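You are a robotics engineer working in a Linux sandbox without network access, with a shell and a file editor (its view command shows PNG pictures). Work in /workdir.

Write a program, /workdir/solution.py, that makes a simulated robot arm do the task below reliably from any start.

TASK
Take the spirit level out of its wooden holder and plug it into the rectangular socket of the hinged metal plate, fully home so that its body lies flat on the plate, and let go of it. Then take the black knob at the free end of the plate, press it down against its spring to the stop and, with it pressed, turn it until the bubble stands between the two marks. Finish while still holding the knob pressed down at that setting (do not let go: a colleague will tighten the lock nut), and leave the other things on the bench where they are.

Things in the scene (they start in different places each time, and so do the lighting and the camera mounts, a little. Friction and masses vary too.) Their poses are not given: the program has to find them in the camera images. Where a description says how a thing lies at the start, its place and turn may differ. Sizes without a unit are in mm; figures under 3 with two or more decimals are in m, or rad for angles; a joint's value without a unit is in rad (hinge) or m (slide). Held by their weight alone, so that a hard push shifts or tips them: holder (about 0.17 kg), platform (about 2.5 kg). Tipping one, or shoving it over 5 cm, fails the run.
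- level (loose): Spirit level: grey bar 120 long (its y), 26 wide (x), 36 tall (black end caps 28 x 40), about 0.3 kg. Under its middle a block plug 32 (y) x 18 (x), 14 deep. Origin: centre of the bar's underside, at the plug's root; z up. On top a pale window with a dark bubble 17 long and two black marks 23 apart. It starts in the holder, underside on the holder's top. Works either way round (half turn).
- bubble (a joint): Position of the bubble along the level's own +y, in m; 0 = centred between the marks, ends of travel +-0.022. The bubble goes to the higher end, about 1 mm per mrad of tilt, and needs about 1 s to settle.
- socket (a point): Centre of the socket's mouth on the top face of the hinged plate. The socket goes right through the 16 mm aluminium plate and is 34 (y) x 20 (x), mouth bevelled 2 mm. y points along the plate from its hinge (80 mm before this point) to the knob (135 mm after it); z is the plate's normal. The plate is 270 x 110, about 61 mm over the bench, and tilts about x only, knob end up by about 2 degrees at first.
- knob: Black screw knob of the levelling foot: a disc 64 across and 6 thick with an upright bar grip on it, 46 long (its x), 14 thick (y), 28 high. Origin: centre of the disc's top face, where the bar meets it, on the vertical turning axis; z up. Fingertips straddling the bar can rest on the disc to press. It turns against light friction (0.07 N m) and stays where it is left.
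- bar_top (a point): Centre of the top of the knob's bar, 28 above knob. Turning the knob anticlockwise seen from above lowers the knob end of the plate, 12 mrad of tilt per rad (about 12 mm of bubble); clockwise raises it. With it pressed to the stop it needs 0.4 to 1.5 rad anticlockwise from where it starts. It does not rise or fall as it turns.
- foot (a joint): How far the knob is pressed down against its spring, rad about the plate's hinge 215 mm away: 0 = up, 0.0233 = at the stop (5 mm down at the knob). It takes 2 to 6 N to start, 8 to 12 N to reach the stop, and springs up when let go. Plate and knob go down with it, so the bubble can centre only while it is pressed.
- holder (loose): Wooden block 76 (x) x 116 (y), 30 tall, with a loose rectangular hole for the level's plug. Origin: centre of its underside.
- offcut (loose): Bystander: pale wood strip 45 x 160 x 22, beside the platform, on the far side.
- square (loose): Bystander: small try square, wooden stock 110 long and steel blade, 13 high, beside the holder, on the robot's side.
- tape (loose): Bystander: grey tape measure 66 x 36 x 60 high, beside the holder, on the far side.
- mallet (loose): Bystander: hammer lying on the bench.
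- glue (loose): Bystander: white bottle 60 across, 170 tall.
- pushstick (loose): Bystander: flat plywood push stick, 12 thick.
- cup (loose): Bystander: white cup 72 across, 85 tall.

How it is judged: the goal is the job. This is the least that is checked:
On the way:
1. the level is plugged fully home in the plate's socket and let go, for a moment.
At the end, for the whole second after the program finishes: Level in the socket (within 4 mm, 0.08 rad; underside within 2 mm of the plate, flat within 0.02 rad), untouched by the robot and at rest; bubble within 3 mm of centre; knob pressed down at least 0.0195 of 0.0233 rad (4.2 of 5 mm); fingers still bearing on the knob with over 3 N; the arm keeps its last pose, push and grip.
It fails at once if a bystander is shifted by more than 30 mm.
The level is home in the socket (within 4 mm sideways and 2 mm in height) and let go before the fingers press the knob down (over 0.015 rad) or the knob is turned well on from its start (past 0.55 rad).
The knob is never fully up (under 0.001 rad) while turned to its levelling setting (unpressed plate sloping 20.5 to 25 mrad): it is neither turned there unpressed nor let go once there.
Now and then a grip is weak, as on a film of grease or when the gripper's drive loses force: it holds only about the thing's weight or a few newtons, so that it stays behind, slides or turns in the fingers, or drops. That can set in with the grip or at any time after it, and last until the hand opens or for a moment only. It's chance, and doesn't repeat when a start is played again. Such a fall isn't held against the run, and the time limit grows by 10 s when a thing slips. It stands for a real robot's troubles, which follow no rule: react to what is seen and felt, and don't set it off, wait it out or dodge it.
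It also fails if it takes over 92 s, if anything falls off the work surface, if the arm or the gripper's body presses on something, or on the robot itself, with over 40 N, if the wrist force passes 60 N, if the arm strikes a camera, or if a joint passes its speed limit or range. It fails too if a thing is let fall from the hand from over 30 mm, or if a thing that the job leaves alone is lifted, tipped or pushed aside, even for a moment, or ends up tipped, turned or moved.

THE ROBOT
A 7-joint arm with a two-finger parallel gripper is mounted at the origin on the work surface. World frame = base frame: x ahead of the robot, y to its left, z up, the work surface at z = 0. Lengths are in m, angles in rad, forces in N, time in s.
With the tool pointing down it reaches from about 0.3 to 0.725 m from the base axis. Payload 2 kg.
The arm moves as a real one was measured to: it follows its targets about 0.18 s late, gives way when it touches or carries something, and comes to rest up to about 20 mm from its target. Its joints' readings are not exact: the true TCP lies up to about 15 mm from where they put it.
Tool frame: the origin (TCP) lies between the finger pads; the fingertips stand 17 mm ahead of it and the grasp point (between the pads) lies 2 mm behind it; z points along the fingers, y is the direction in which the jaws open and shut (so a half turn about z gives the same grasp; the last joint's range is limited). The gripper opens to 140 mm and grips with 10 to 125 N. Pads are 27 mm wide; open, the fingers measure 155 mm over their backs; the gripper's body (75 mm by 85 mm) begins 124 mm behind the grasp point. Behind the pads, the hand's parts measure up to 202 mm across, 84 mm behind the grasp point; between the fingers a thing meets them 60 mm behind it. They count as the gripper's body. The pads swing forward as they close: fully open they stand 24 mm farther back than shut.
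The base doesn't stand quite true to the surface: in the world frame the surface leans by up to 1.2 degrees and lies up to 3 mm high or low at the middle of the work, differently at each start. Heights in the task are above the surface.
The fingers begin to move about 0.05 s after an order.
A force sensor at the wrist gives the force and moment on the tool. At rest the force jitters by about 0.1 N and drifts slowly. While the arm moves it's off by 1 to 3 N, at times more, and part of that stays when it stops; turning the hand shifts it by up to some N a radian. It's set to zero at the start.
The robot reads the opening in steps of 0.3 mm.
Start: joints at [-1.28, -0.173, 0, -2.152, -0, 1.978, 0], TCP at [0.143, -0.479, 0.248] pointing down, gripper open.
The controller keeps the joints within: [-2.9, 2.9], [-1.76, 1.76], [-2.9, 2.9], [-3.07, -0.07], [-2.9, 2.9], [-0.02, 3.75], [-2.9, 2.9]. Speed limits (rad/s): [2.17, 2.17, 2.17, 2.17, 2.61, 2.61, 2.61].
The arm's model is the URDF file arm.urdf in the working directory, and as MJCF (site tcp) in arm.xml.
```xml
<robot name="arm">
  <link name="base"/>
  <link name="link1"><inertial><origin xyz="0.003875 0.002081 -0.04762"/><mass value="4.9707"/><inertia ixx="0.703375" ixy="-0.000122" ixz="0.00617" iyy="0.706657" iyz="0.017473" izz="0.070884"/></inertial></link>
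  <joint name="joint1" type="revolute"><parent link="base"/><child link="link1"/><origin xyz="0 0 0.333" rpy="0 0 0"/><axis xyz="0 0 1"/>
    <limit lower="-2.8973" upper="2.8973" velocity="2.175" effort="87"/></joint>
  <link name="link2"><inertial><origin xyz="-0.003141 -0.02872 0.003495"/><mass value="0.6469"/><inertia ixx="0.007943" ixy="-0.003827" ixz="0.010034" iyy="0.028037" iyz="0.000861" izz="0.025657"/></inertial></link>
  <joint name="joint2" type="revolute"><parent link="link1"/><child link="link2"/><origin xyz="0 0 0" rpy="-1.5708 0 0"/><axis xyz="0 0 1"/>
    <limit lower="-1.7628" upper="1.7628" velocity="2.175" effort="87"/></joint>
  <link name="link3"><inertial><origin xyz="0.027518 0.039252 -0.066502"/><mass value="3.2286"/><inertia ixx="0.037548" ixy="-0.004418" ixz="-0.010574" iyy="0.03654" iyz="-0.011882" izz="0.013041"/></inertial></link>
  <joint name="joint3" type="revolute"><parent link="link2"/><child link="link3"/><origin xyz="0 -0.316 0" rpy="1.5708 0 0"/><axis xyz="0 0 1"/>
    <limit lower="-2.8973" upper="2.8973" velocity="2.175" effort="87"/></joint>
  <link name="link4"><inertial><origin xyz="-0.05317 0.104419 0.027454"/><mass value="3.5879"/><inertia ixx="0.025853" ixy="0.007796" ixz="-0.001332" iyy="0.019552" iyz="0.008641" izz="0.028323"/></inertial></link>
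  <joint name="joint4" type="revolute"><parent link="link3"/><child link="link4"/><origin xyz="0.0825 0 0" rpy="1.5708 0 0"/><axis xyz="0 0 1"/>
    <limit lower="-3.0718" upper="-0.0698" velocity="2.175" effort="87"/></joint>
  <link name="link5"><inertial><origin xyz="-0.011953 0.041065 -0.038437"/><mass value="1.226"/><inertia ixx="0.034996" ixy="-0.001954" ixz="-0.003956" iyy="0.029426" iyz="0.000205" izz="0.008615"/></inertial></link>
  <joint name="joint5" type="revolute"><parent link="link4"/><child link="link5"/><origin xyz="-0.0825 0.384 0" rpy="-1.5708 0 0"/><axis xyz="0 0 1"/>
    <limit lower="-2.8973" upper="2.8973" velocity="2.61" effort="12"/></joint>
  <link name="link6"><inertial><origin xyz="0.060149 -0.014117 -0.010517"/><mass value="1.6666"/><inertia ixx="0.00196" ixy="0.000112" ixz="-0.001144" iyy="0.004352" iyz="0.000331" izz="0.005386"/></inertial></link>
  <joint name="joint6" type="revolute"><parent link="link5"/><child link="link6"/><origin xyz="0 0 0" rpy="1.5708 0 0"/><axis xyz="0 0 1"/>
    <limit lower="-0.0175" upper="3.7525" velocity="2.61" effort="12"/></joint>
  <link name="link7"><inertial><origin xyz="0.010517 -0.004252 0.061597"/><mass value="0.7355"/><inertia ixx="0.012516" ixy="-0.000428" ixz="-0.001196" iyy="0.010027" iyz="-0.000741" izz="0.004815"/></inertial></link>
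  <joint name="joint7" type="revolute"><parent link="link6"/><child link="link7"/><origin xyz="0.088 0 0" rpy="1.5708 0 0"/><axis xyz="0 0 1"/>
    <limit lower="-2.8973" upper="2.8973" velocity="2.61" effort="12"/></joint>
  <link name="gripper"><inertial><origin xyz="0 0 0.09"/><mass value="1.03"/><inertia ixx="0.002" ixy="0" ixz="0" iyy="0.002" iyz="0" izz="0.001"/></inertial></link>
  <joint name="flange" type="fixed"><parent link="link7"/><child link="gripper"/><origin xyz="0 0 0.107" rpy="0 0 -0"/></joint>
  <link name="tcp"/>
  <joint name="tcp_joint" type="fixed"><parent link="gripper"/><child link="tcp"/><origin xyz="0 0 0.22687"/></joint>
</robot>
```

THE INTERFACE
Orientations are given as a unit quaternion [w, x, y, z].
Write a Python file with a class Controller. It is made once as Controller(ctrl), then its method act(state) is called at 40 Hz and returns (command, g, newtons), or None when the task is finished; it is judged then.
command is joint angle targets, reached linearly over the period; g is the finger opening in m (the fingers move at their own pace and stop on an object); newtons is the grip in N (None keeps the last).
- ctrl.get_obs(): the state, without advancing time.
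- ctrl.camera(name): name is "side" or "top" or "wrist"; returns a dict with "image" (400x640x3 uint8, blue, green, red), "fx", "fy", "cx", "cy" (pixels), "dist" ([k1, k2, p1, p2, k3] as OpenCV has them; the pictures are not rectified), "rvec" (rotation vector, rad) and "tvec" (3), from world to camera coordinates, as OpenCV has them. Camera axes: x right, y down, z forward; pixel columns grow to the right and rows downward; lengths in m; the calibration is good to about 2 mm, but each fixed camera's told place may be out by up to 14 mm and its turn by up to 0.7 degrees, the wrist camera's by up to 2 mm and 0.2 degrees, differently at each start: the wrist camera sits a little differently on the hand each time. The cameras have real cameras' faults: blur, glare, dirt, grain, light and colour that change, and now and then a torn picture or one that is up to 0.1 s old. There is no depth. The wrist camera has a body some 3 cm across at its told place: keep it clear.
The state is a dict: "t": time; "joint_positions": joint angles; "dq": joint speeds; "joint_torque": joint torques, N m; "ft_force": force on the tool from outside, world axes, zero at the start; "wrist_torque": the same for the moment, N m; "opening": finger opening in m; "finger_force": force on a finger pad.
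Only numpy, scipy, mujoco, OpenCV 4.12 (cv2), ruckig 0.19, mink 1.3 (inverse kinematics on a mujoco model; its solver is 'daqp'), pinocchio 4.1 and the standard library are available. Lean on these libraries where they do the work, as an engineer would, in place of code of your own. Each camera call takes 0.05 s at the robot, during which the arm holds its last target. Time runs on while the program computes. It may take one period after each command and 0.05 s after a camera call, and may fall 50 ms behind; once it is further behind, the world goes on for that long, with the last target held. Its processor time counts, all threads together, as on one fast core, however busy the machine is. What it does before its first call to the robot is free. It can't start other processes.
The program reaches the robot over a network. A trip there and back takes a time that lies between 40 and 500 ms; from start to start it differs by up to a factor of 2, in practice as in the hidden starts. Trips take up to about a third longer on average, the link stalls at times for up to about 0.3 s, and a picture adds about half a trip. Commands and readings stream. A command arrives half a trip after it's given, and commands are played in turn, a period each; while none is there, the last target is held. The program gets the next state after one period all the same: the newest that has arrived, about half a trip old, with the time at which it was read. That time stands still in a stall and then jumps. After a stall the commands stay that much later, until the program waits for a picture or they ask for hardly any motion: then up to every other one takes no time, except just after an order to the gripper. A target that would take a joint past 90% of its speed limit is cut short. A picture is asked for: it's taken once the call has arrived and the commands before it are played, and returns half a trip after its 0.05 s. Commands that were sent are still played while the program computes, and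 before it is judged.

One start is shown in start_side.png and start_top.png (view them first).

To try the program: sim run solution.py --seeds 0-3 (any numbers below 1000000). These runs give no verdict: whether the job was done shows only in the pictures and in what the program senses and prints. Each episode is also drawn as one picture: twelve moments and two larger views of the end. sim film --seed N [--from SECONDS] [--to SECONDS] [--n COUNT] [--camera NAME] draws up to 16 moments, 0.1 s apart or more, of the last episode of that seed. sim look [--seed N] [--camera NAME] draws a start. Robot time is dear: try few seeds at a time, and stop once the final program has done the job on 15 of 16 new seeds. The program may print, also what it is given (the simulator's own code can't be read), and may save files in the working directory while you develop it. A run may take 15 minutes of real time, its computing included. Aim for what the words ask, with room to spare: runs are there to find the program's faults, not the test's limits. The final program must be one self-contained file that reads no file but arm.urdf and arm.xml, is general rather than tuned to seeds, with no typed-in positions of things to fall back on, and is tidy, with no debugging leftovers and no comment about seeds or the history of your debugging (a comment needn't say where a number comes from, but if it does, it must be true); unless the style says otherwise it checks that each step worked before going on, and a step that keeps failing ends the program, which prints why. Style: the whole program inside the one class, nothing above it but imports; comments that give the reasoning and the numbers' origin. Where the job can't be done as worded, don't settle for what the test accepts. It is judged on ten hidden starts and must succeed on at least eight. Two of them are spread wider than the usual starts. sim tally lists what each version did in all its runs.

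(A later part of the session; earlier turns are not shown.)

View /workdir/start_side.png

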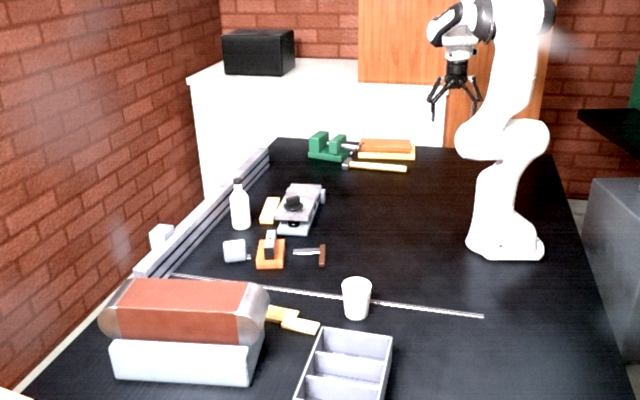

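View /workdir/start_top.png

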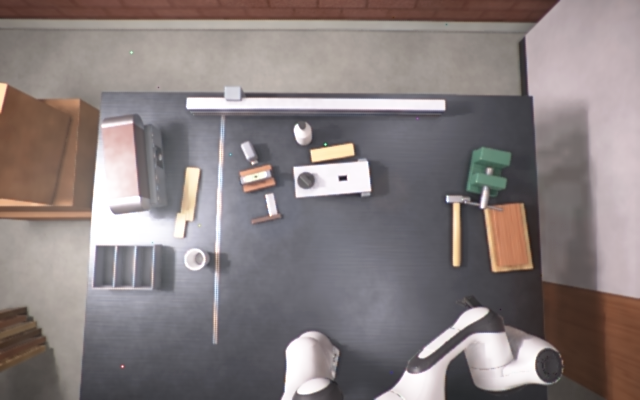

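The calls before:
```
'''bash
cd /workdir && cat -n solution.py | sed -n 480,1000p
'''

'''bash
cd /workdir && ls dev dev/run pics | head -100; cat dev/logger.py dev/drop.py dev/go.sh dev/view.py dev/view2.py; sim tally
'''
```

```text
   480	        for _ in range(3):
   481	            evidence = np.zeros(len(angles))  # the bar is black on black, so several views are added up
   482	            for height in (0.035, 0.015, None):
   483	                knob, scores = self.see_knob(self.look(), angles)
   484	                evidence += scores
   485	                knob = knob @ self.pose([0, 0, 0], angles[evidence.argmax()])
   486	                yield from self.move(self.on_bar(knob, self.BAR + (height or 0.012)), 0.15, rest=0.3 if height else 0)
   487	            self.grip = (0.03, 40.0)  # 8 mm a side to spare, yet the fingertips are over the disc
   488	            yield from self.wait(0.2)
   489	            yield from self.settle(0.0012, 1.0)
   490	            yield from self.move(self.on_bar(knob, 0.01), 0.04, rest=0.25)
   491	            try:
   492	                yield from self.touch_down(0.035)
   493	                if self.tool[2, 3] - self.TIP > knob[2, 3] + self.BAR / 2:
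   494	                    raise self.Setback("a fingertip is on top of the bar")
   495	                self.feedback = "none"
   496	                self.grip = (0.0, self.KNOB_GRIP)
   497	                yield from self.wait(0.5)
   498	                if not 0.009 < self.state["opening"] < 0.018:
   499	                    raise self.Setback("the bar is not square between the fingers")
   500	                break
   501	            except self.Setback as why:
   502	                self.say(f"{why}; trying again")
   503	                yield from self.let_go(0.04)
   504	                yield from self.move([*self.ref[:2], knob[2, 3] + self.TIP + self.BAR + 0.05, self.ref[3]], 0.15)
   505	                self.grip = (0.07, 40.0)
   506	                yield from self.wait(0.4)
   507	        else:
   508	            raise self.Failure("the knob's bar could not be gripped")
   509	        self.knob, up = knob, self.tool[2, 3]
   510	        yield from self.press(self.PRESS, 1.5)
   511	        if self.force() < 14:
   512	            raise self.Failure("the knob could not be pressed to its stop")
   513	        # The plate has swung down by 0.0233 rad about its hinge, and the level with it.
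   514	        self.plate = self.plate @ self.pose([0, -0.08, 0], 0, -0.0233) @ self.pose([0, 0.08, 0])
   515	        self.say(f"knob pressed with {self.force():.0f} N, a further {1000 * (up - self.tool[2, 3]):.1f} mm after the touch")
   516	
   517	    def centre_bubble(self):
   518	        """Turns by the bubble's reading until it stays centred. The knob is never let up."""
   519	        turn, stop = 0.0, self.tool[2, 3]
   520	        for _ in range(8):
   521	            if self.state["finger_force"] < self.KNOB_GRIP / 3:
   522	                self.say("the grip on the bar is weak; gripping again, still pressing")
   523	                for self.grip in ((0.024, self.KNOB_GRIP), (0.0, self.KNOB_GRIP)):
   524	                    yield from self.wait(0.5)
   525	            if self.force() < 15 or self.tool[2, 3] > stop + 0.0007:
   526	                yield from self.press(self.PRESS + 2, 1.0)
   527	            yield from self.wait(1.2)  # the bubble needs about 1 s
   528	            bubble = yield from self.read_bubble()
   529	            if bubble is not None:
   530	                self.say(f"bubble at {1000 * bubble:+.1f} mm, knob turned {turn:.2f} rad, pressed with {self.force():.0f} N")
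   531	            elif turn < 0.3:  # at least 0.4 rad is needed anyway, and a part of that changes the view
   532	                bubble = 0.2 * self.BUBBLE_PER_RAD
   533	            else:
   534	                raise self.Failure("the bubble cannot be read; the knob is held at its last setting")
   535	            if abs(bubble) < 0.0008 and self.force() > 13:
   536	                self.say("done, holding the knob down")
   537	                return
   538	            room = self.WRIST_RANGE + self.path[-1][6]  # an anticlockwise turn lowers the last joint
   539	            if room < 0.01 and bubble > 0:
   540	                raise self.Failure("the wrist can turn no further")
   541	            turn += min(bubble / self.BUBBLE_PER_RAD, 1.6, room)
   542	            goal = self.on_bar(self.knob, 0, turn)
   543	            yield from self.move([*goal[:2], self.ref[2], goal[3]], 0.05, spin=0.7, guard=False)
   544	        raise self.Failure("the bubble does not come to the middle")
   545	
   546	    def read_bubble(self):
   547	        """The bubble's place between the marks, once two pictures agree on it; None if they do not."""
   548	        last = None
   549	        for _ in range(8):
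   550	            # The plate's ends may be out of view from here, so only the level itself is fitted,
   551	            # and it is believed only if its cross edges (marks, window ends, caps) are found.
   552	            cam = self.look()
   553	            level, _ = self.see_level([cam], self.plate, self.level_edges, (0.006, 0.01), [0.002, 0.004, 0.002, 0.003, 0.003, 0.04])
   554	            bubble, match = self.see_bubble(cam, level)
   555	            if match > 0.6 and self.score(cam, level[None], self.cross_edges)[0] > 0.25:
   556	                if last is not None and abs(bubble - last) < 0.0006:
   557	                    return (bubble + last) / 2
   558	                last = bubble
   559	            yield from self.wait(0.15)
   560	        return None
   561	
   562	    # ------------------------------------------------------------------ motion
   563	
   564	    def tool_pose(self, q):
   565	        self.data.qpos[:] = q
   566	        mujoco.mj_kinematics(self.model, self.data)
   567	        T = np.eye(4)
   568	        T[:3, :3], T[:3, 3] = self.data.site_xmat[0].reshape(3, 3), self.data.site_xpos[0]
   569	        return T
   570	
   571	    @staticmethod
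   572	    def hand_rotation(yaw, pitch):
   573	        return Rotation.from_euler("ZYX", [yaw, pitch, np.pi]).as_matrix()
   574	
   575	    @staticmethod
   576	    def nearest(angle, to, period=np.pi):
   577	        return angle + period * round((to - angle) / period)
   578	
   579	    @staticmethod
   580	    def swing(opening):
   581	        """How far the pads stand back from shut: 24 mm fully open, on an arc."""
   582	        return 0.024 * (opening / 0.14) ** 2
   583	
   584	    @staticmethod
   585	    def bearing(thing):
   586	        return np.arctan2(thing[1, 3], thing[0, 3])
   587	
   588	    def lookout(self, place, yaw, height=CRUISE):
   589	        """A hand goal over a place, or as near to it as the arm's 0.725 m allow."""
   590	        return np.r_[place[:2] * min(1, 0.725 / np.linalg.norm(place[:2])), height, yaw]
   591	
   592	    def begin(self):
   593	        self.path = [np.array(self.state["joint_positions"])] * 10
   594	        self.ref = np.r_[self.tool[:3, 3], np.arctan2(self.tool[1, 0], self.tool[0, 0]), 0]
   595	        self.plan.current_position = self.ref.tolist()
   596	        self.aim(self.ref)
   597	
   598	    def aim(self, goal, speed=0.35, spin=1.2):
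   599	        self.plan.target_position = list(goal)
   600	        self.plan.max_velocity = [speed] * 3 + [spin, 0.6]
   601	        self.plan.max_acceleration = [0.7] * 3 + [2.5, 1.5]
   602	        self.plan.max_jerk = [4.0] * 3 + [15.0, 10.0]
   603	        self.arrived = False
   604	
   605	    def tick(self):
   606	        """Advances the path by a period and returns the command that makes the arm follow it."""
   607	        if self.held is not None:
   608	            if self.state["opening"] < 0.012:
   609	                raise self.Setback("the level has dropped from the fingers")
   610	            self.last_seen = self.tool[:3, 3].copy()
   611	        if not self.arrived:
   612	            self.arrived = self.planner.update(self.plan, self.step) != Result.Working
   613	            self.step.pass_to_input(self.plan)
   614	            self.ref = np.array(self.step.new_position)
   615	        turn = mink.SO3.from_matrix(self.hand_rotation(*self.ref[3:]))
   616	        self.reach.set_target(mink.SE3.from_rotation_and_translation(turn, self.ref[:3] + self.sway))
   617	        self.config.update(self.path[-1])
   618	        for _ in range(2):
   619	            self.config.integrate_inplace(mink.solve_ik(self.config, [self.reach, self.elbow_up], 1.0, "daqp", 1e-8), 1.0)
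   620	        self.path = self.path[1:] + [self.config.q.copy()]
   621	        return self.path[-1] + self.lead(), *self.grip
   622	
   623	    def lead(self):
   624	        """The arm is a soft spring, so each torque it needs is asked for as an offset of its target."""
   625	        model, data, path = self.model, self.data, self.path
   626	        data.qpos[:] = path[-1]
   627	        mujoco.mj_forward(model, data)
   628	        flange, tcp, inertial = np.zeros((6, 7)), np.zeros((6, 7)), np.zeros(7)
   629	        mujoco.mj_jacBody(model, data, flange[:3], flange[3:], model.body("gripper").id)
   630	        mujoco.mj_jacSite(model, data, tcp[:3], tcp[3:], 0)
   631	        stiffness = np.diag(self.JOINT_K) + flange.T @ (self.HAND_K[:, None] * flange)
   632	        damping = np.diag(self.JOINT_D) + flange.T @ (self.HAND_D[:, None] * flange)
   633	        speed = (path[-1] - path[-2]) / self.DT
   634	        mujoco.mj_mulM(model, data, inertial, np.clip((path[-1] - 2 * path[-2] + path[-3]) / self.DT**2, -4, 4))
   635	
   636	        error = path[-1 - self.LAG] - self.state["joint_positions"]
   637	        if self.feedback == "sideways":
   638	            error -= np.linalg.pinv(tcp)[:, 2] * (tcp[2] @ error)
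   639	        elif self.feedback == "none":
   640	            error *= 0
   641	        # At speed the error is mostly the link's uncertain delay, so it counts for little then.
   642	        error = np.clip(error, -0.02, 0.02) / (1 + (np.abs(path[-1] - path[0]).max() / 0.033) ** 2)
   643	        self.integral = np.clip(self.integral + 2.0 * self.DT * stiffness @ error, -3 * self.FRICTION, 3 * self.FRICTION)
   644	        lift = self.SAG + self.LEVEL_WEIGHT * (self.held is not None) - self.push
   645	        torque = damping @ speed + inertial + self.integral + tcp[2] * lift
   646	        # Making up for all of the friction would set the arm hunting.
   647	        torque += 0.7 * self.FRICTION * np.clip(speed / 0.02 + error / 0.002, -1, 1)
   648	        if self.shiver:  # a 10 Hz torque within the friction band keeps the joints from sticking
   649	            torque += 0.7 * self.FRICTION * [1, 1, 0, 1, 1, -1, 1] * (1, 1, -1, -1)[self.shiver % 4]
   650	            self.shiver += 1
   651	        return np.linalg.solve(stiffness, torque)
   652	
   653	    def wait(self, seconds):
   654	        for _ in range(round(seconds / self.DT)):
   655	            yield self.tick()
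   656	
   657	    def move(self, goal, speed=0.35, rest=0.0, spin=1.2, guard=True):
   658	        goal = np.r_[goal, 0][:5]
   659	        # By arm.xml the wrist is 334 mm behind the TCP and 88 mm off the forearm's end, which can be at most
   660	        # 719 mm from the shoulder. Near that the joints would have to race to follow the path.
   661	        wrist = goal[:3] - 0.334 * self.hand_rotation(*goal[3:])[:, 2]
   662	        if guard and np.hypot(np.linalg.norm(wrist[:2]) - 0.088, wrist[2] - 0.333) > 0.712:
   663	            raise self.Failure("the hand would have to go out of the arm's reach")
   664	        self.aim(goal, speed, spin)
   665	        while not self.arrived:
   666	            # Well above the sensor's error in motion, well below the 40 N that the arm may press with.
   667	            if guard and np.linalg.norm(np.median(self.forces, 0)) > 18:
   668	                raise self.Setback("the hand has run into something")
   669	            yield self.tick()
   670	        yield from self.wait(rest)
   671	
   672	    def settle(self, tolerance, limit):
   673	        """Waits until the TCP has stayed over its goal for 0.2 s, or for the limit."""
   674	        calm = 0
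   675	        for _ in range(round(limit / self.DT)):
   676	            yield self.tick()
   677	            calm = calm + 1 if np.linalg.norm(self.tool[:2, 3] - self.ref[:2]) < tolerance else 0
   678	            if calm >= 8:
   679	                return
   680	
   681	    def force(self):
   682	        """Upward force on the hand since the last touch-down began."""
   683	        return np.median(self.forces[-5:], 0)[2] - self.zero
   684	
   685	    def touch_down(self, depth, speed=0.02):
   686	        """Goes down slowly until something pushes back, and stays there with a light push."""
   687	        self.zero, self.feedback = np.median(self.forces, 0)[2], "sideways"
   688	        # Force that was there already is contact, not drift, if it is more than the sensor's few newtons.
   689	        self.zero = min(self.zero, 3.0 - self.LEVEL_WEIGHT * (self.held is not None))
   690	        self.aim(self.ref - [0, 0, depth, 0, 0], speed)
   691	        while self.force() < 3.0:
   692	            if self.arrived:
   693	                raise self.Setback("nothing is felt under the hand")
   694	            yield self.tick()
   695	        yield from self.follow(4.0)
   696	
   697	    def follow(self, push):
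   698	        """Brings the goal to the hand's height, trading the spring's pull for the given push."""
   699	        self.aim([*self.plan.target_position[:2], self.tool[2, 3], *self.ref[3:]], 0.05)
   700	        for self.push in np.linspace(self.push, push, 10):
   701	            yield self.tick()
   702	
   703	    def press(self, newtons, seconds):
   704	        """Ramps the push to the given force, then trims it by the wrist sensor."""
   705	        half = round(seconds / self.DT / 2)
   706	        for self.push in np.linspace(self.push, newtons, half):
   707	            yield self.tick()
   708	        for i in range(half):
   709	            if i > self.LAG:
   710	                self.push = np.clip(self.push + 2.5 * self.DT * (newtons - self.force()), newtons - 3, newtons + 8)
   711	            yield self.tick()
   712	
   713	    # ------------------------------------------------------------------ seeing things
   714	
   715	    def build_models(self):
   716	        """Edges of the things, in their own frames, as rows of [point, direction, kind, wall height below]."""
   717	        # The plate's ends, the window's size and the caps' inner edges were measured in wrist pictures.
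   718	        self.plate_edges = self.outline([(0.055, -0.095), (0.055, 0.175), (-0.055, 0.175), (-0.055, -0.095)], 0, self.BRIGHT, 0, 0.005)
   719	        self.holder_edges = self.outline([(0.038, -0.058), (0.038, 0.058), (-0.038, 0.058), (-0.038, -0.058)], 0, self.WOOD, 0.03)
   720	        self.disc_edges = self.outline(self.oval(0.032, 0.032, 48), 0, self.DARK, 0.006)
   721	        self.bar_edges = self.both_ways(self.segment((-0.02, -0.0065), (0.02, -0.0065), self.BAR, self.ANY, 0, 0.002),
   722	                                        self.segment((0.0225, -0.005), (0.0225, 0.005), self.BAR, self.ANY, 0, 0.002))
< truncated lines 244-298 >
...lder or the plate's end can mimic a bar, but not all of its parts, nor its bubble.
   778	        if on_side:
   779	            weakest = min(max(self.score(cam, level[None], part)[0] for cam in cams) for part in self.side_parts)
   780	            return level, score * np.sqrt(max(0, weakest))
   781	        return level, score * (score > 0.35 and any(self.see_bubble(cam, level)[1] > 0.75 for cam in cams))
   782	
   783	    def spot_level(self, cam, near):
   784	        """Searches around a place for the level, upright or on its side; returns pose, which, and score."""
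   785	        step, found = 0.002, []
   786	        cells = np.arange(-85, 86) * step
   787	        for top in self.plate[2, 3] - self.PLATE_Z + np.array([0.035, 0.065, 0.1]):  # on bench, holder or plate
   788	            for yaw in np.arange(0, np.pi, 0.09):
   789	                frame = self.on_bench([*near[:2], top], yaw)
   790	                flat, seen = self.flatten(cam, frame, cells, cells)
   791	                across, along = (np.tanh(np.abs(np.gradient(flat[..., 1], axis=k)) / 10) * seen for k in (0, 1))
   792	                sides = cv2.dilate(cv2.blur(across, (45, 1)), np.ones((3, 1)))
   793	                ends = cv2.dilate(cv2.blur(along, (1, 11)), np.ones((1, 5)))
   794	                for half in (6, 9):  # half the top's and half the side's width, in cells
   795	                    bar = np.roll(sides, half, 0) * np.roll(sides, -half, 0) * np.roll(ends, 28, 1) * np.roll(ends, -28, 1)
   796	                    i, j = np.unravel_index(bar.argmax(), bar.shape)
   797	                    found.append((bar[i, j], half == 9, frame @ self.pose([cells[i], cells[j], 0])))
   798	        best = (None, False, 0.0)
   799	        for on_side in (False, True):
   800	            tried = []
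   801	            for _, _, frame in sorted((f for f in found if f[1] == on_side), key=lambda f: -f[0]):
   802	                if len(tried) == 8 or any(np.linalg.norm(frame[:3, 3] - place) < 0.015 for place in tried):
   803	                    continue
   804	                tried.append(frame[:3, 3])
   805	                if on_side:  # the plug may point either way
   806	                    starts = [self.pose([0, 0, 0], a) @ self.pose([-0.018, 0, -0.013]) for a in (0, np.pi)]
   807	                else:  # it may stand flat or have tipped onto an end cap, by atan(14 / 44)
   808	                    starts = [self.pose([0, 0, 0], 0, a) @ self.pose([0, 0, -0.036]) for a in (-0.3, 0, 0.3)]
   809	                for start in starts:
   810	                    level, score = self.see_stray([cam], frame @ start, on_side)
   811	                    best = max(best, (level, on_side, score), key=lambda b: b[2])
   812	        return best
   813	
   814	    def see_knob(self, cam, angles):
   815	        """Returns the disc's pose, turned like the plate, and how well the bar fits at each of the angles."""
   816	        self.see_plate(cam)
   817	        knob, match = self.fit([cam], self.knob_pose(0), self.disc_edges, [0.002, 0.002, 1e-4, 1e-4, 1e-4, 1e-4], (6, 3, 2))
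   818	        if match < 0.6:
   819	            knob = self.knob_pose(0)
   820	        shifts = np.array([self.pose([0, y, z]) for y in (-0.001, 0, 0.001) for z in (-0.003, 0, 0.003)])
   821	        poses = np.array([knob @ self.pose([0, 0, 0], a) @ shifts for a in angles])
   822	        return knob, self.score(cam, poses.reshape(-1, 4, 4), self.bar_edges).reshape(len(angles), -1).max(1)
   823	
   824	    def see_bubble(self, cam, level):
   825	        """Returns the bubble's place along the level's y and how well a dark oval matches there."""
   826	        xs, ys = np.arange(-19, 20) * 0.0004, np.arange(-85, 86) * 0.0004
   827	        flat, seen = self.flatten(cam, level @ self.pose([0, 0, self.WINDOW_Z]), xs, ys)
   828	        grey = cv2.morphologyEx(flat[..., 1], cv2.MORPH_CLOSE, np.ones((1, 9), np.uint8))  # wipes out the thin marks
   829	        best = (0.0, 0.0)
   830	        for y in np.arange(-0.024, 0.0241, 0.0002):
   831	            oval = np.clip((np.hypot(xs[:, None] / 0.0058, (ys - y) / 0.008) - 1) / 0.15, -1, 1)
   832	            use = (seen > 0) & (np.abs(ys - y) < 0.013)
   833	            if (oval[use] < 0).sum() > 250 and grey[use].std() > 2:  # over a quarter of the bubble in view
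   834	                best = max(best, (np.corrcoef(oval[use], grey[use])[0, 1], y))
   835	        return best[1], best[0]
   836	
   837	    # ------------------------------------------------------------------ geometry and picture tools
   838	
   839	    @staticmethod
   840	    def pose(position, yaw=0.0, tilt=0.0, roll=0.0):
   841	        """Turned about z, then about its own x, then about its own y."""
   842	        T = np.eye(4)
   843	        T[:3, 3] = position
   844	        for angle, axis in ((yaw, 2), (tilt, 0), (roll, 1)):
   845	            if angle:
   846	                T[:3, :3] = T[:3, :3] @ cv2.Rodrigues(angle * np.eye(3)[axis])[0]
   847	        return T
   848	
   849	    @staticmethod
   850	    def yaw_of(T):
   851	        return np.arctan2(-T[0, 1], T[1, 1])
   852	
   853	    @staticmethod
   854	    def apply(T, points):
   855	        return np.asarray(points) @ np.swapaxes(T[..., :3, :3], -1, -2) + T[..., None, :3, 3]
   856	
   857	    @staticmethod
   858	    def segment(a, b, z, kind, wall=0.0, pitch=0.004):
   859	        a, b = np.array([*a, z]), np.array([*b, z])
   860	        length = np.linalg.norm(b - a)
   861	        n = max(1, round(length / pitch))
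   862	        return np.array([[*(a + (b - a) * (i + 0.5) / n), *((b - a) / length), kind, wall] for i in range(n)])
   863	
   864	    def outline(self, corners, *style):
   865	        """A closed edge through corners that run anticlockwise, so that its left is the inside."""
   866	        return np.vstack([self.segment(corners[i - 1], corners[i], *style) for i in range(len(corners))])
   867	
   868	    @staticmethod
   869	    def oval(a, b, n):
   870	        return [(a * np.cos(t), b * np.sin(t)) for t in np.arange(n) * 2 * np.pi / n]
   871	
   872	    @staticmethod
   873	    def both_ways(*edges):
   874	        """The edges and their copies after a half turn about z."""
   875	        edges = np.vstack(edges)
   876	        return np.vstack([edges, edges * [-1, -1, 1, -1, -1, 1, 1, 1]])
   877	
   878	    @staticmethod
   879	    def view_of(cam):
   880	        view = np.eye(4)
   881	        view[:3, :3], view[:3, 3] = cv2.Rodrigues(np.array(cam["rvec"], float))[0], np.ravel(cam["tvec"])
   882	        return view
   883	
   884	    def look(self, name="wrist"):
   885	        cam = dict(self.ctrl.camera(name))
   886	        cam["view"] = self.view_of(cam)
   887	        if name == "wrist":
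   888	            cam["tool"], cam["opening"] = np.linalg.inv(cam["view"]) @ self.mount, self.ctrl.get_obs()["opening"]
   889	        return self.prepare(cam)
   890	
   891	    def prepare(self, cam):
   892	        """Smooths the grain and marks which pixels are clear of the fingers."""
   893	        cam["smooth"] = cv2.GaussianBlur(cam["image"].astype(np.float32), (0, 0), 0.7)
   894	        cam["clear"] = np.zeros(cam["image"].shape[:2], np.uint8)
   895	        cam["clear"][2:-2, 2:-2] = 1
   896	        if "tool" in cam:
   897	            # Each part is two cross-sections (half width, inner y, outer y, z), sized to cover it in the picture.
   898	            half, back = cam["opening"] / 2, self.swing(cam["opening"])
   899	            pad = [(0.015, half + 0.001, half + 0.009, 0.019 - back), (0.015, half + 0.001, half + 0.009, -0.05 - back)]
   900	            links = [(0.02, half + 0.001, half + 0.05, -0.05 - back), (0.02, 0.008 + 0.3 * half, 0.06 + 0.3 * half, -0.13)]
   901	            for side in (-1, 1):
   902	                for part in (pad, links):
   903	                    corners = [(x, side * y, z) for w, a, b, z in part for x in (-w, w) for y in (a, b)]
   904	                    cv2.fillConvexPoly(cam["clear"], cv2.convexHull(self.project(cam, cam["tool"], corners).round().astype(np.int32)), 0)
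   905	        return cam
   906	
   907	    def project(self, cam, T, points):
   908	        """OpenCV's lens model, for a whole batch of poses at once."""
   909	        X = self.apply(cam["view"] @ T, points)
   910	        x, y = X[..., 0] / X[..., 2], X[..., 1] / X[..., 2]
   911	        k1, k2, p1, p2, k3 = cam["dist"]
   912	        r = np.minimum(x * x + y * y, 1.2)  # beyond the picture's corners the polynomial would fold back
   913	        f = 1 + r * (k1 + r * (k2 + r * k3))
   914	        return np.stack([cam["fx"] * (x * f + 2 * p1 * x * y + p2 * (r + 2 * x * x)) + cam["cx"],
   915	                         cam["fy"] * (y * f + p1 * (r + 2 * y * y) + 2 * p2 * x * y) + cam["cy"]], -1)
   916	
   917	    @staticmethod
   918	    def sample(image, pixels):
   919	        return cv2.remap(image, pixels.astype(np.float32), None, cv2.INTER_LINEAR)
   920	
   921	    def flatten(self, cam, T, xs, ys):
   922	        """The picture and its clear mask, resampled on the xy plane of a pose."""
   923	        grid = np.stack(np.meshgrid(xs, ys, [0.0], indexing="ij"), -1).reshape(-1, 3)
   924	        pixels = self.project(cam, T, grid).reshape(len(xs), len(ys), 2)
   925	        return self.sample(cam["smooth"], pixels), self.sample(cam["clear"], pixels)
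   926	
   927	    def search(self, cam, T, half, step, yaws, size, paint):
   928	        """Finds a painted pattern in the plane of a pose by normalised correlation, which ignores the lighting."""
   929	        xs, ys = (np.arange(-round(h / step), round(h / step) + 1) * step for h in half)
   930	        flat, _ = self.flatten(cam, T, xs, ys)
   931	        layers = {"grey": flat.mean(2), "red": flat[..., 2] - flat[..., 0]}
   932	        cells = np.arange(-round(size / step), round(size / step) + 1) * step
   933	        X, Y = np.meshgrid(cells, cells, indexing="ij")
   934	        best = (-1.0, 0, 0, 0)
   935	        for yaw in yaws:
   936	            scores = []
   937	            for name, shade, mask in paint(np.cos(yaw) * X + np.sin(yaw) * Y, np.cos(yaw) * Y - np.sin(yaw) * X):
   938	                layer, mask = layers[name], mask.astype(np.float32)
   939	                shade = cv2.GaussianBlur(shade.astype(np.float32), (0, 0), 0.8)
   940	                shade = (shade - np.average(shade, weights=mask)) * mask
   941	                spread = cv2.filter2D(layer**2, -1, mask) - cv2.filter2D(layer, -1, mask) ** 2 / mask.sum()
   942	                noise = 4 * mask.sum()  # two grey levels, so that blank patches do not match
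   943	                scores.append(cv2.filter2D(layer, -1, shade / np.linalg.norm(shade)) / np.sqrt(np.maximum(spread, 0) + noise))
   944	            score = np.mean(scores, 0)
   945	            i, j = np.unravel_index(score.argmax(), score.shape)
   946	            best = max(best, (score[i, j], xs[i], ys[j], yaw))
   947	        return T @ self.pose([best[1], best[2], 0], best[3]), best[0]
   948	
   949	    def silhouette(self, cam, T, edges):
   950	        """The edges' points; where the wall under an edge faces the camera, the wall's foot is the outline."""
   951	        eye = np.linalg.inv(cam["view"] @ T)[:3, 3]
   952	        points = edges[:, :3].copy()
   953	        points[:, 2] -= edges[:, 7] * (np.sum((eye - points) * np.cross(edges[:, 3:6], [0, 0, 1]), 1) > 0)
   954	        return points
   955	
   956	    def trace(self, cam, T, points, edges):
   957	        """Pixels of the points, with the picture directions along their edges and to their right."""
   958	        pixels = self.project(cam, T, points)
   959	        along = self.project(cam, T, points + 1e-4 * edges[:, 3:6]) - pixels
   960	        along /= np.linalg.norm(along, axis=-1, keepdims=True)
   961	        return pixels, along, along[..., ::-1] * [-1, 1]
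   962	
   963	    def response(self, kinds, left, middle, right):
   964	        """How much the colours across an edge look like its kind, in grey levels."""
   965	        blue, green, red = np.moveaxis(left - right, -1, 0)
   966	        return np.select([kinds == kind for kind in (self.BRIGHT, self.DARK, self.WOOD, self.PALE, self.ANY)],
   967	                         [green, -green, red - blue, green - blue, np.sqrt((blue**2 + green**2 + red**2) / 3)],
   968	                         (left + right - 2 * middle)[..., 1])
   969	
   970	    def score(self, cam, poses, edges):
   971	        """Mean edge strength, 0 to 1, of the visible part of a model at each of many similar poses."""
   972	        pixels, _, across = self.trace(cam, poses, self.silhouette(cam, poses[len(poses) // 2], edges), edges)
   973	        strength = self.response(edges[:, 6], *(self.sample(cam["smooth"], pixels + k * across) for k in (-1.3, 0, 1.3)))
   974	        seen = self.sample(cam["clear"], pixels)
   975	        return np.sum(np.tanh(strength / 25) * seen, 1) / np.maximum(seen.sum(1), 0.75 * len(edges))
   976	
   977	    def best_of(self, cams, poses, edges):
   978	        return poses[sum(self.score(cam, poses, edges) for cam in cams).argmax()]
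   979	
   980	    def find_edges(self, cam, T, edges, reach):
   981	        """Looks across each model point, up to reach pixels, for the best edge of its kind."""
   982	        points = self.silhouette(cam, T, edges)
   983	        pixels, along, across = self.trace(cam, T, points, edges)
   984	        offsets = np.arange(-reach - 1.5, reach + 1.6, 0.5)
   985	        line = pixels[:, None] + offsets[:, None] * across[:, None]
   986	        profile = sum(self.sample(cam["smooth"], line + k * along[:, None]) for k in (-1.5, 0, 1.5)) / 3
   987	        seen = self.sample(cam["clear"], pixels[:, None] + np.array([[-2], [0], [2]]) * across[:, None]).all(1)
   988	        strength = self.response(edges[:, 6:7], profile[:, :-4], profile[:, 2:-2], profile[:, 4:])
   989	        offsets = offsets[2:-2]
   990	        peak = 1 + np.argmax((strength * (1 - 0.4 * (offsets / reach) ** 2))[:, 1:-1], 1)
   991	        a, b, c = (strength[np.arange(len(peak)), peak + k] for k in (-1, 0, 1))
   992	        shift = offsets[peak] + 0.25 * np.clip((a - c) / np.minimum(a - 2 * b + c, -1e-3), -2, 2)  # parabola's top
   993	        trust = seen * np.clip((b - 3) / 15, 0, 1)  # about 3 grey levels of an edge may be grain
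   994	        return points, pixels + shift[:, None] * across, across, trust, seen
   995	
   996	    def fit(self, cams, start, edges, slack, reaches):
   997	        """Pulls a model onto the pictures' edges; returns its pose and the share of visible points that match.
   998	
   999	        Slack is how far each of x, y, z and the turns about them may be expected to be from the start;
  1000	        reaches are the search distances of the rounds, in pixels. A seventh unknown is the amount by
```

```text
dev:
a_1799221815_600.pkl
a_1799221816_612.pkl
a_1799221817_396.pkl
a_1799221817_508.pkl
a_1799221836_612.pkl
all.txt
an1.py
an2.py
an3.py
base.py
cal.py
cal2.py
core.py
ctl.py
ctl2.py
drop.py
drops
go.sh
l1.py
l2.py
log_1799221607.pkl
logged.py
logger.py
mysim.py
off.py
old
p0.pkl
p1.pkl
plot.py
probe0.py
probe1.py
probe2.py
rec
run
show.py
spiral.py
sw.py
t4.py
t_bub.py
t_held.py
t_ins.py
t_res.py
t_spot.py
top
topdet.py
v1.py
view.py
view2.py
vis.py
z.py

dev/run:
23926_17206_3983.pkl
23930_17207_4199.pkl
23933_17208_4249.pkl
23953_17203_4953.pkl
23985_20130_3853.pkl
23995_20333_4537.pkl

pics:
film_13_0.png
film_13_14.png
film_13_16.png
film_13_2.png
film_13_28.png
film_1_1.png
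film_21_30.png
film_21_31.png
film_21_32.png
film_21_33.png
film_21_34.png
film_21_35.png
film_21_36.png
film_21_37.png
film_27_11.png
film_27_16.png
film_27_40.png
film_27_41.png
film_27_42.png
film_27_9.png
film_28_43.png
film_2_0.png
film_32_30.png
film_32_32.png
film_32_35.png
film_32_36.png
film_36_11.png
film_36_16.png
film_36_36.png
film_36_41.png
film_42_36.png
film_42_40.png
film_42_44.png
film_42_45.png
film_42_46.png
film_42_9.png
film_7_11.png
film_7_13.png
film_7_2.png

import pickle,os,time
Core=Controller
class Controller(Core):
    def __init__(s,c):
        s.pics=[]; s.log=[]; s.said=[]; s.fits=[]; Core.__init__(s,c)
    def say(s,t): s.said.append((s.state['t'],t)); Core.say(s,t)
    def look(s,name='wrist'):
        c=Core.look(s,name); c['id']=len(s.pics); s.pics.append((name,{k:v for k,v in c.items() if k not in('smooth','clear')},s.ctrl.get_obs(),'')); return c
    def fit(s,cams,T,edges,*a):
        r=Core.fit(s,cams,T,edges,*a); s.fits+=[(cam['id'],T.copy(),r[0].copy(),r[1],edges,a) for cam in cams]; return r
    def act(s,st):
        try: r=Core.act(s,st)
        except Exception:
            import traceback; print(traceback.format_exc()); r=None
        if r is None or st['t']>91:
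            n=f'dev/run/{time.time()%1e5:.0f}_{os.getpid()}_{st["t"]*100:.0f}.pkl'; pickle.dump((s.pics,s.log,s.said,s.fits),open(n,'wb')); print(n); return None
        s.log.append((st,r[0],s.ref.copy(),s.push)); return r

Logged=Controller
class Controller(Logged):
    n=None
    def carry(s):
        g=Core.carry(s)
        if s.n is None:
            s.n=np.random.default_rng(int(s.plate[0,3]*1e5)).integers(35,115)
            for i,c in zip(range(s.n),g): yield c
            s.say('FORCED DROP'); s.grip=(.03,40)
            for i,c in zip(range(12),g): yield c
            s.grip=(0,80); yield from g; yield from s.wait(.5)
        yield from g
cd /workdir; cat solution.py dev/logger.py > dev/logged.py; sim run dev/logged.py --seeds $1 | tee -a dev/all.txt
import sys,pickle,glob; sys.path[:0]=['dev','.']
from solution import *; from plot import plot
f=glob.glob('dev/run/*'+sys.argv[1]+'*')[0]
P,L,S,F=pickle.load(open(f,'rb')); C=Controller(None); I=[]
sel=[int(a) for a in sys.argv[2].split(',')] if len(sys.argv)>2 else None
for i,(n,c,o,tag) in enumerate(P):
    if (sel is None and n=='top') or (sel and i not in sel and i-len(P) not in sel): continue
    z=1 if not sel else 1.5
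    im=cv2.resize(c['image'],None,fx=z,fy=z,interpolation=cv2.INTER_CUBIC)
    for k,T0,T,q,e,a in F:
        if k==i:
            for u in C.project(c,T,C.silhouette(c,T,e)): cv2.circle(im,tuple(((u+.5)*z-.5).round().astype(int)),0,(0,0,255))
    cv2.putText(im,f"{i} {o['t']:.1f}",(5,15),0,.5,(0,255,0)); I.append(im)
w=2 if sel else 3
while len(I)%w: I.append(I[0]*0)
cv2.imwrite('m.png',np.vstack([np.hstack(I[i:i+w]) for i in range(0,len(I),w)]))
t=np.array([l[0]['t'] for l in L]); p=np.array([C.tool_pose(l[0]['joint_positions'])[:3,3] for l in L]); x=np.array([l[2][:3] for l in L]); xs=np.vstack([x[:6],x[:-6]])
g=lambda k:np.array([l[0][k] for l in L])
plot(t,[('err mm',np.clip(p-xs,-.006,.006)*1000),('z',np.clip(np.c_[p[:,2],x[:,2]],0,.15)),('F',np.c_[g('ft_force'),[l[3] for l in L]]),('M',g('wrist_torque')),('open',np.clip(g('opening'),0,.07)),('ff',g('finger_force')),('q5',g('joint_positions')[:,[2,4]])])
from off import *
P,L,S,F,cam=load(glob.glob('dev/run/*'+sys.argv[1]+'*')[0]); t0=float(sys.argv[2]); I=[]
for i,p in enumerate(P):
    if p[2]['t']>t0 and len(I)<12:
        c=cam(i); f=[x for x in F if x[0]==i]; im=c['image'].copy()
        if f:
            best=max(f,key=lambda x:C.score(c,x[2][None],x[4])[0]); im=draw(c,best[2],best[4]); print(i,len(f),eul(best[2]),C.score(c,best[2][None],best[4]), [round(float(C.score(c,best[2][None],q)[0]),2) for q in C.side_parts] if len(best[4])==len(C.side_edges) else C.see_bubble(c,best[2]))
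        cv2.putText(im,f"{i} {p[2]['t']:.1f}",(5,15),0,.5,(0,255,0)); I.append(im)
mont(I,3,sys.argv[3])
version 1, dev/probe0.py: 1 runs, on seeds 1; peak wrist force 0 N, highest fall 0 mm, largest shift of a thing to be left alone 0 mm
version 2, dev/probe1.py: 1 runs, on seeds 0; peak wrist force 3 N, highest fall 0 mm, largest shift of a thing to be left alone 0 mm
version 3, dev/probe2.py: 5 runs, on seeds 2,7,9,11,13; peak wrist force 2 N, highest fall 0 mm, largest shift of a thing to be left alone 0 mm
version 4, dev/logged.py: 1 runs, on seeds 7; peak wrist force 21 N, highest fall 0 mm, largest shift of a thing to be left alone 0 mm
version 5, dev/logged.py: 5 runs, on seeds 0,2,14,16,28; peak wrist force 24 N, highest fall 0 mm, largest shift of a thing to be left alone 0 mm
version 6, dev/logged.py: 8 runs, on seeds 30-37; peak wrist force 8 N, highest fall 114 mm, largest shift of a thing to be left alone 13 mm
version 7, dev/logged.py: 6 runs, on seeds 9,11,16,40-42; peak wrist force 24 N, highest fall 0 mm, largest shift of a thing to be left alone 1 mm
version 8, dev/l1.py: 1 runs, on seeds 43; peak wrist force 8 N, highest fall 0 mm, largest shift of a thing to be left alone 0 mm
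version 9, dev/l2.py: 4 runs, on seeds 30,32,35-36; peak wrist force 31 N, highest fall 64 mm, largest shift of a thing to be left alone 7 mm
version 10, dev/l1.py: 4 runs, on seeds 11,16,36,41; peak wrist force 13 N, highest fall 0 mm, largest shift of a thing to be left alone 1 mm
version 11, dev/logged.py: 6 runs, on seeds 9,36,40,44-46; peak wrist force 24 N, highest fall 4 mm, largest shift of a thing to be left alone 1 mm
The program as it stands hasn't run.
```

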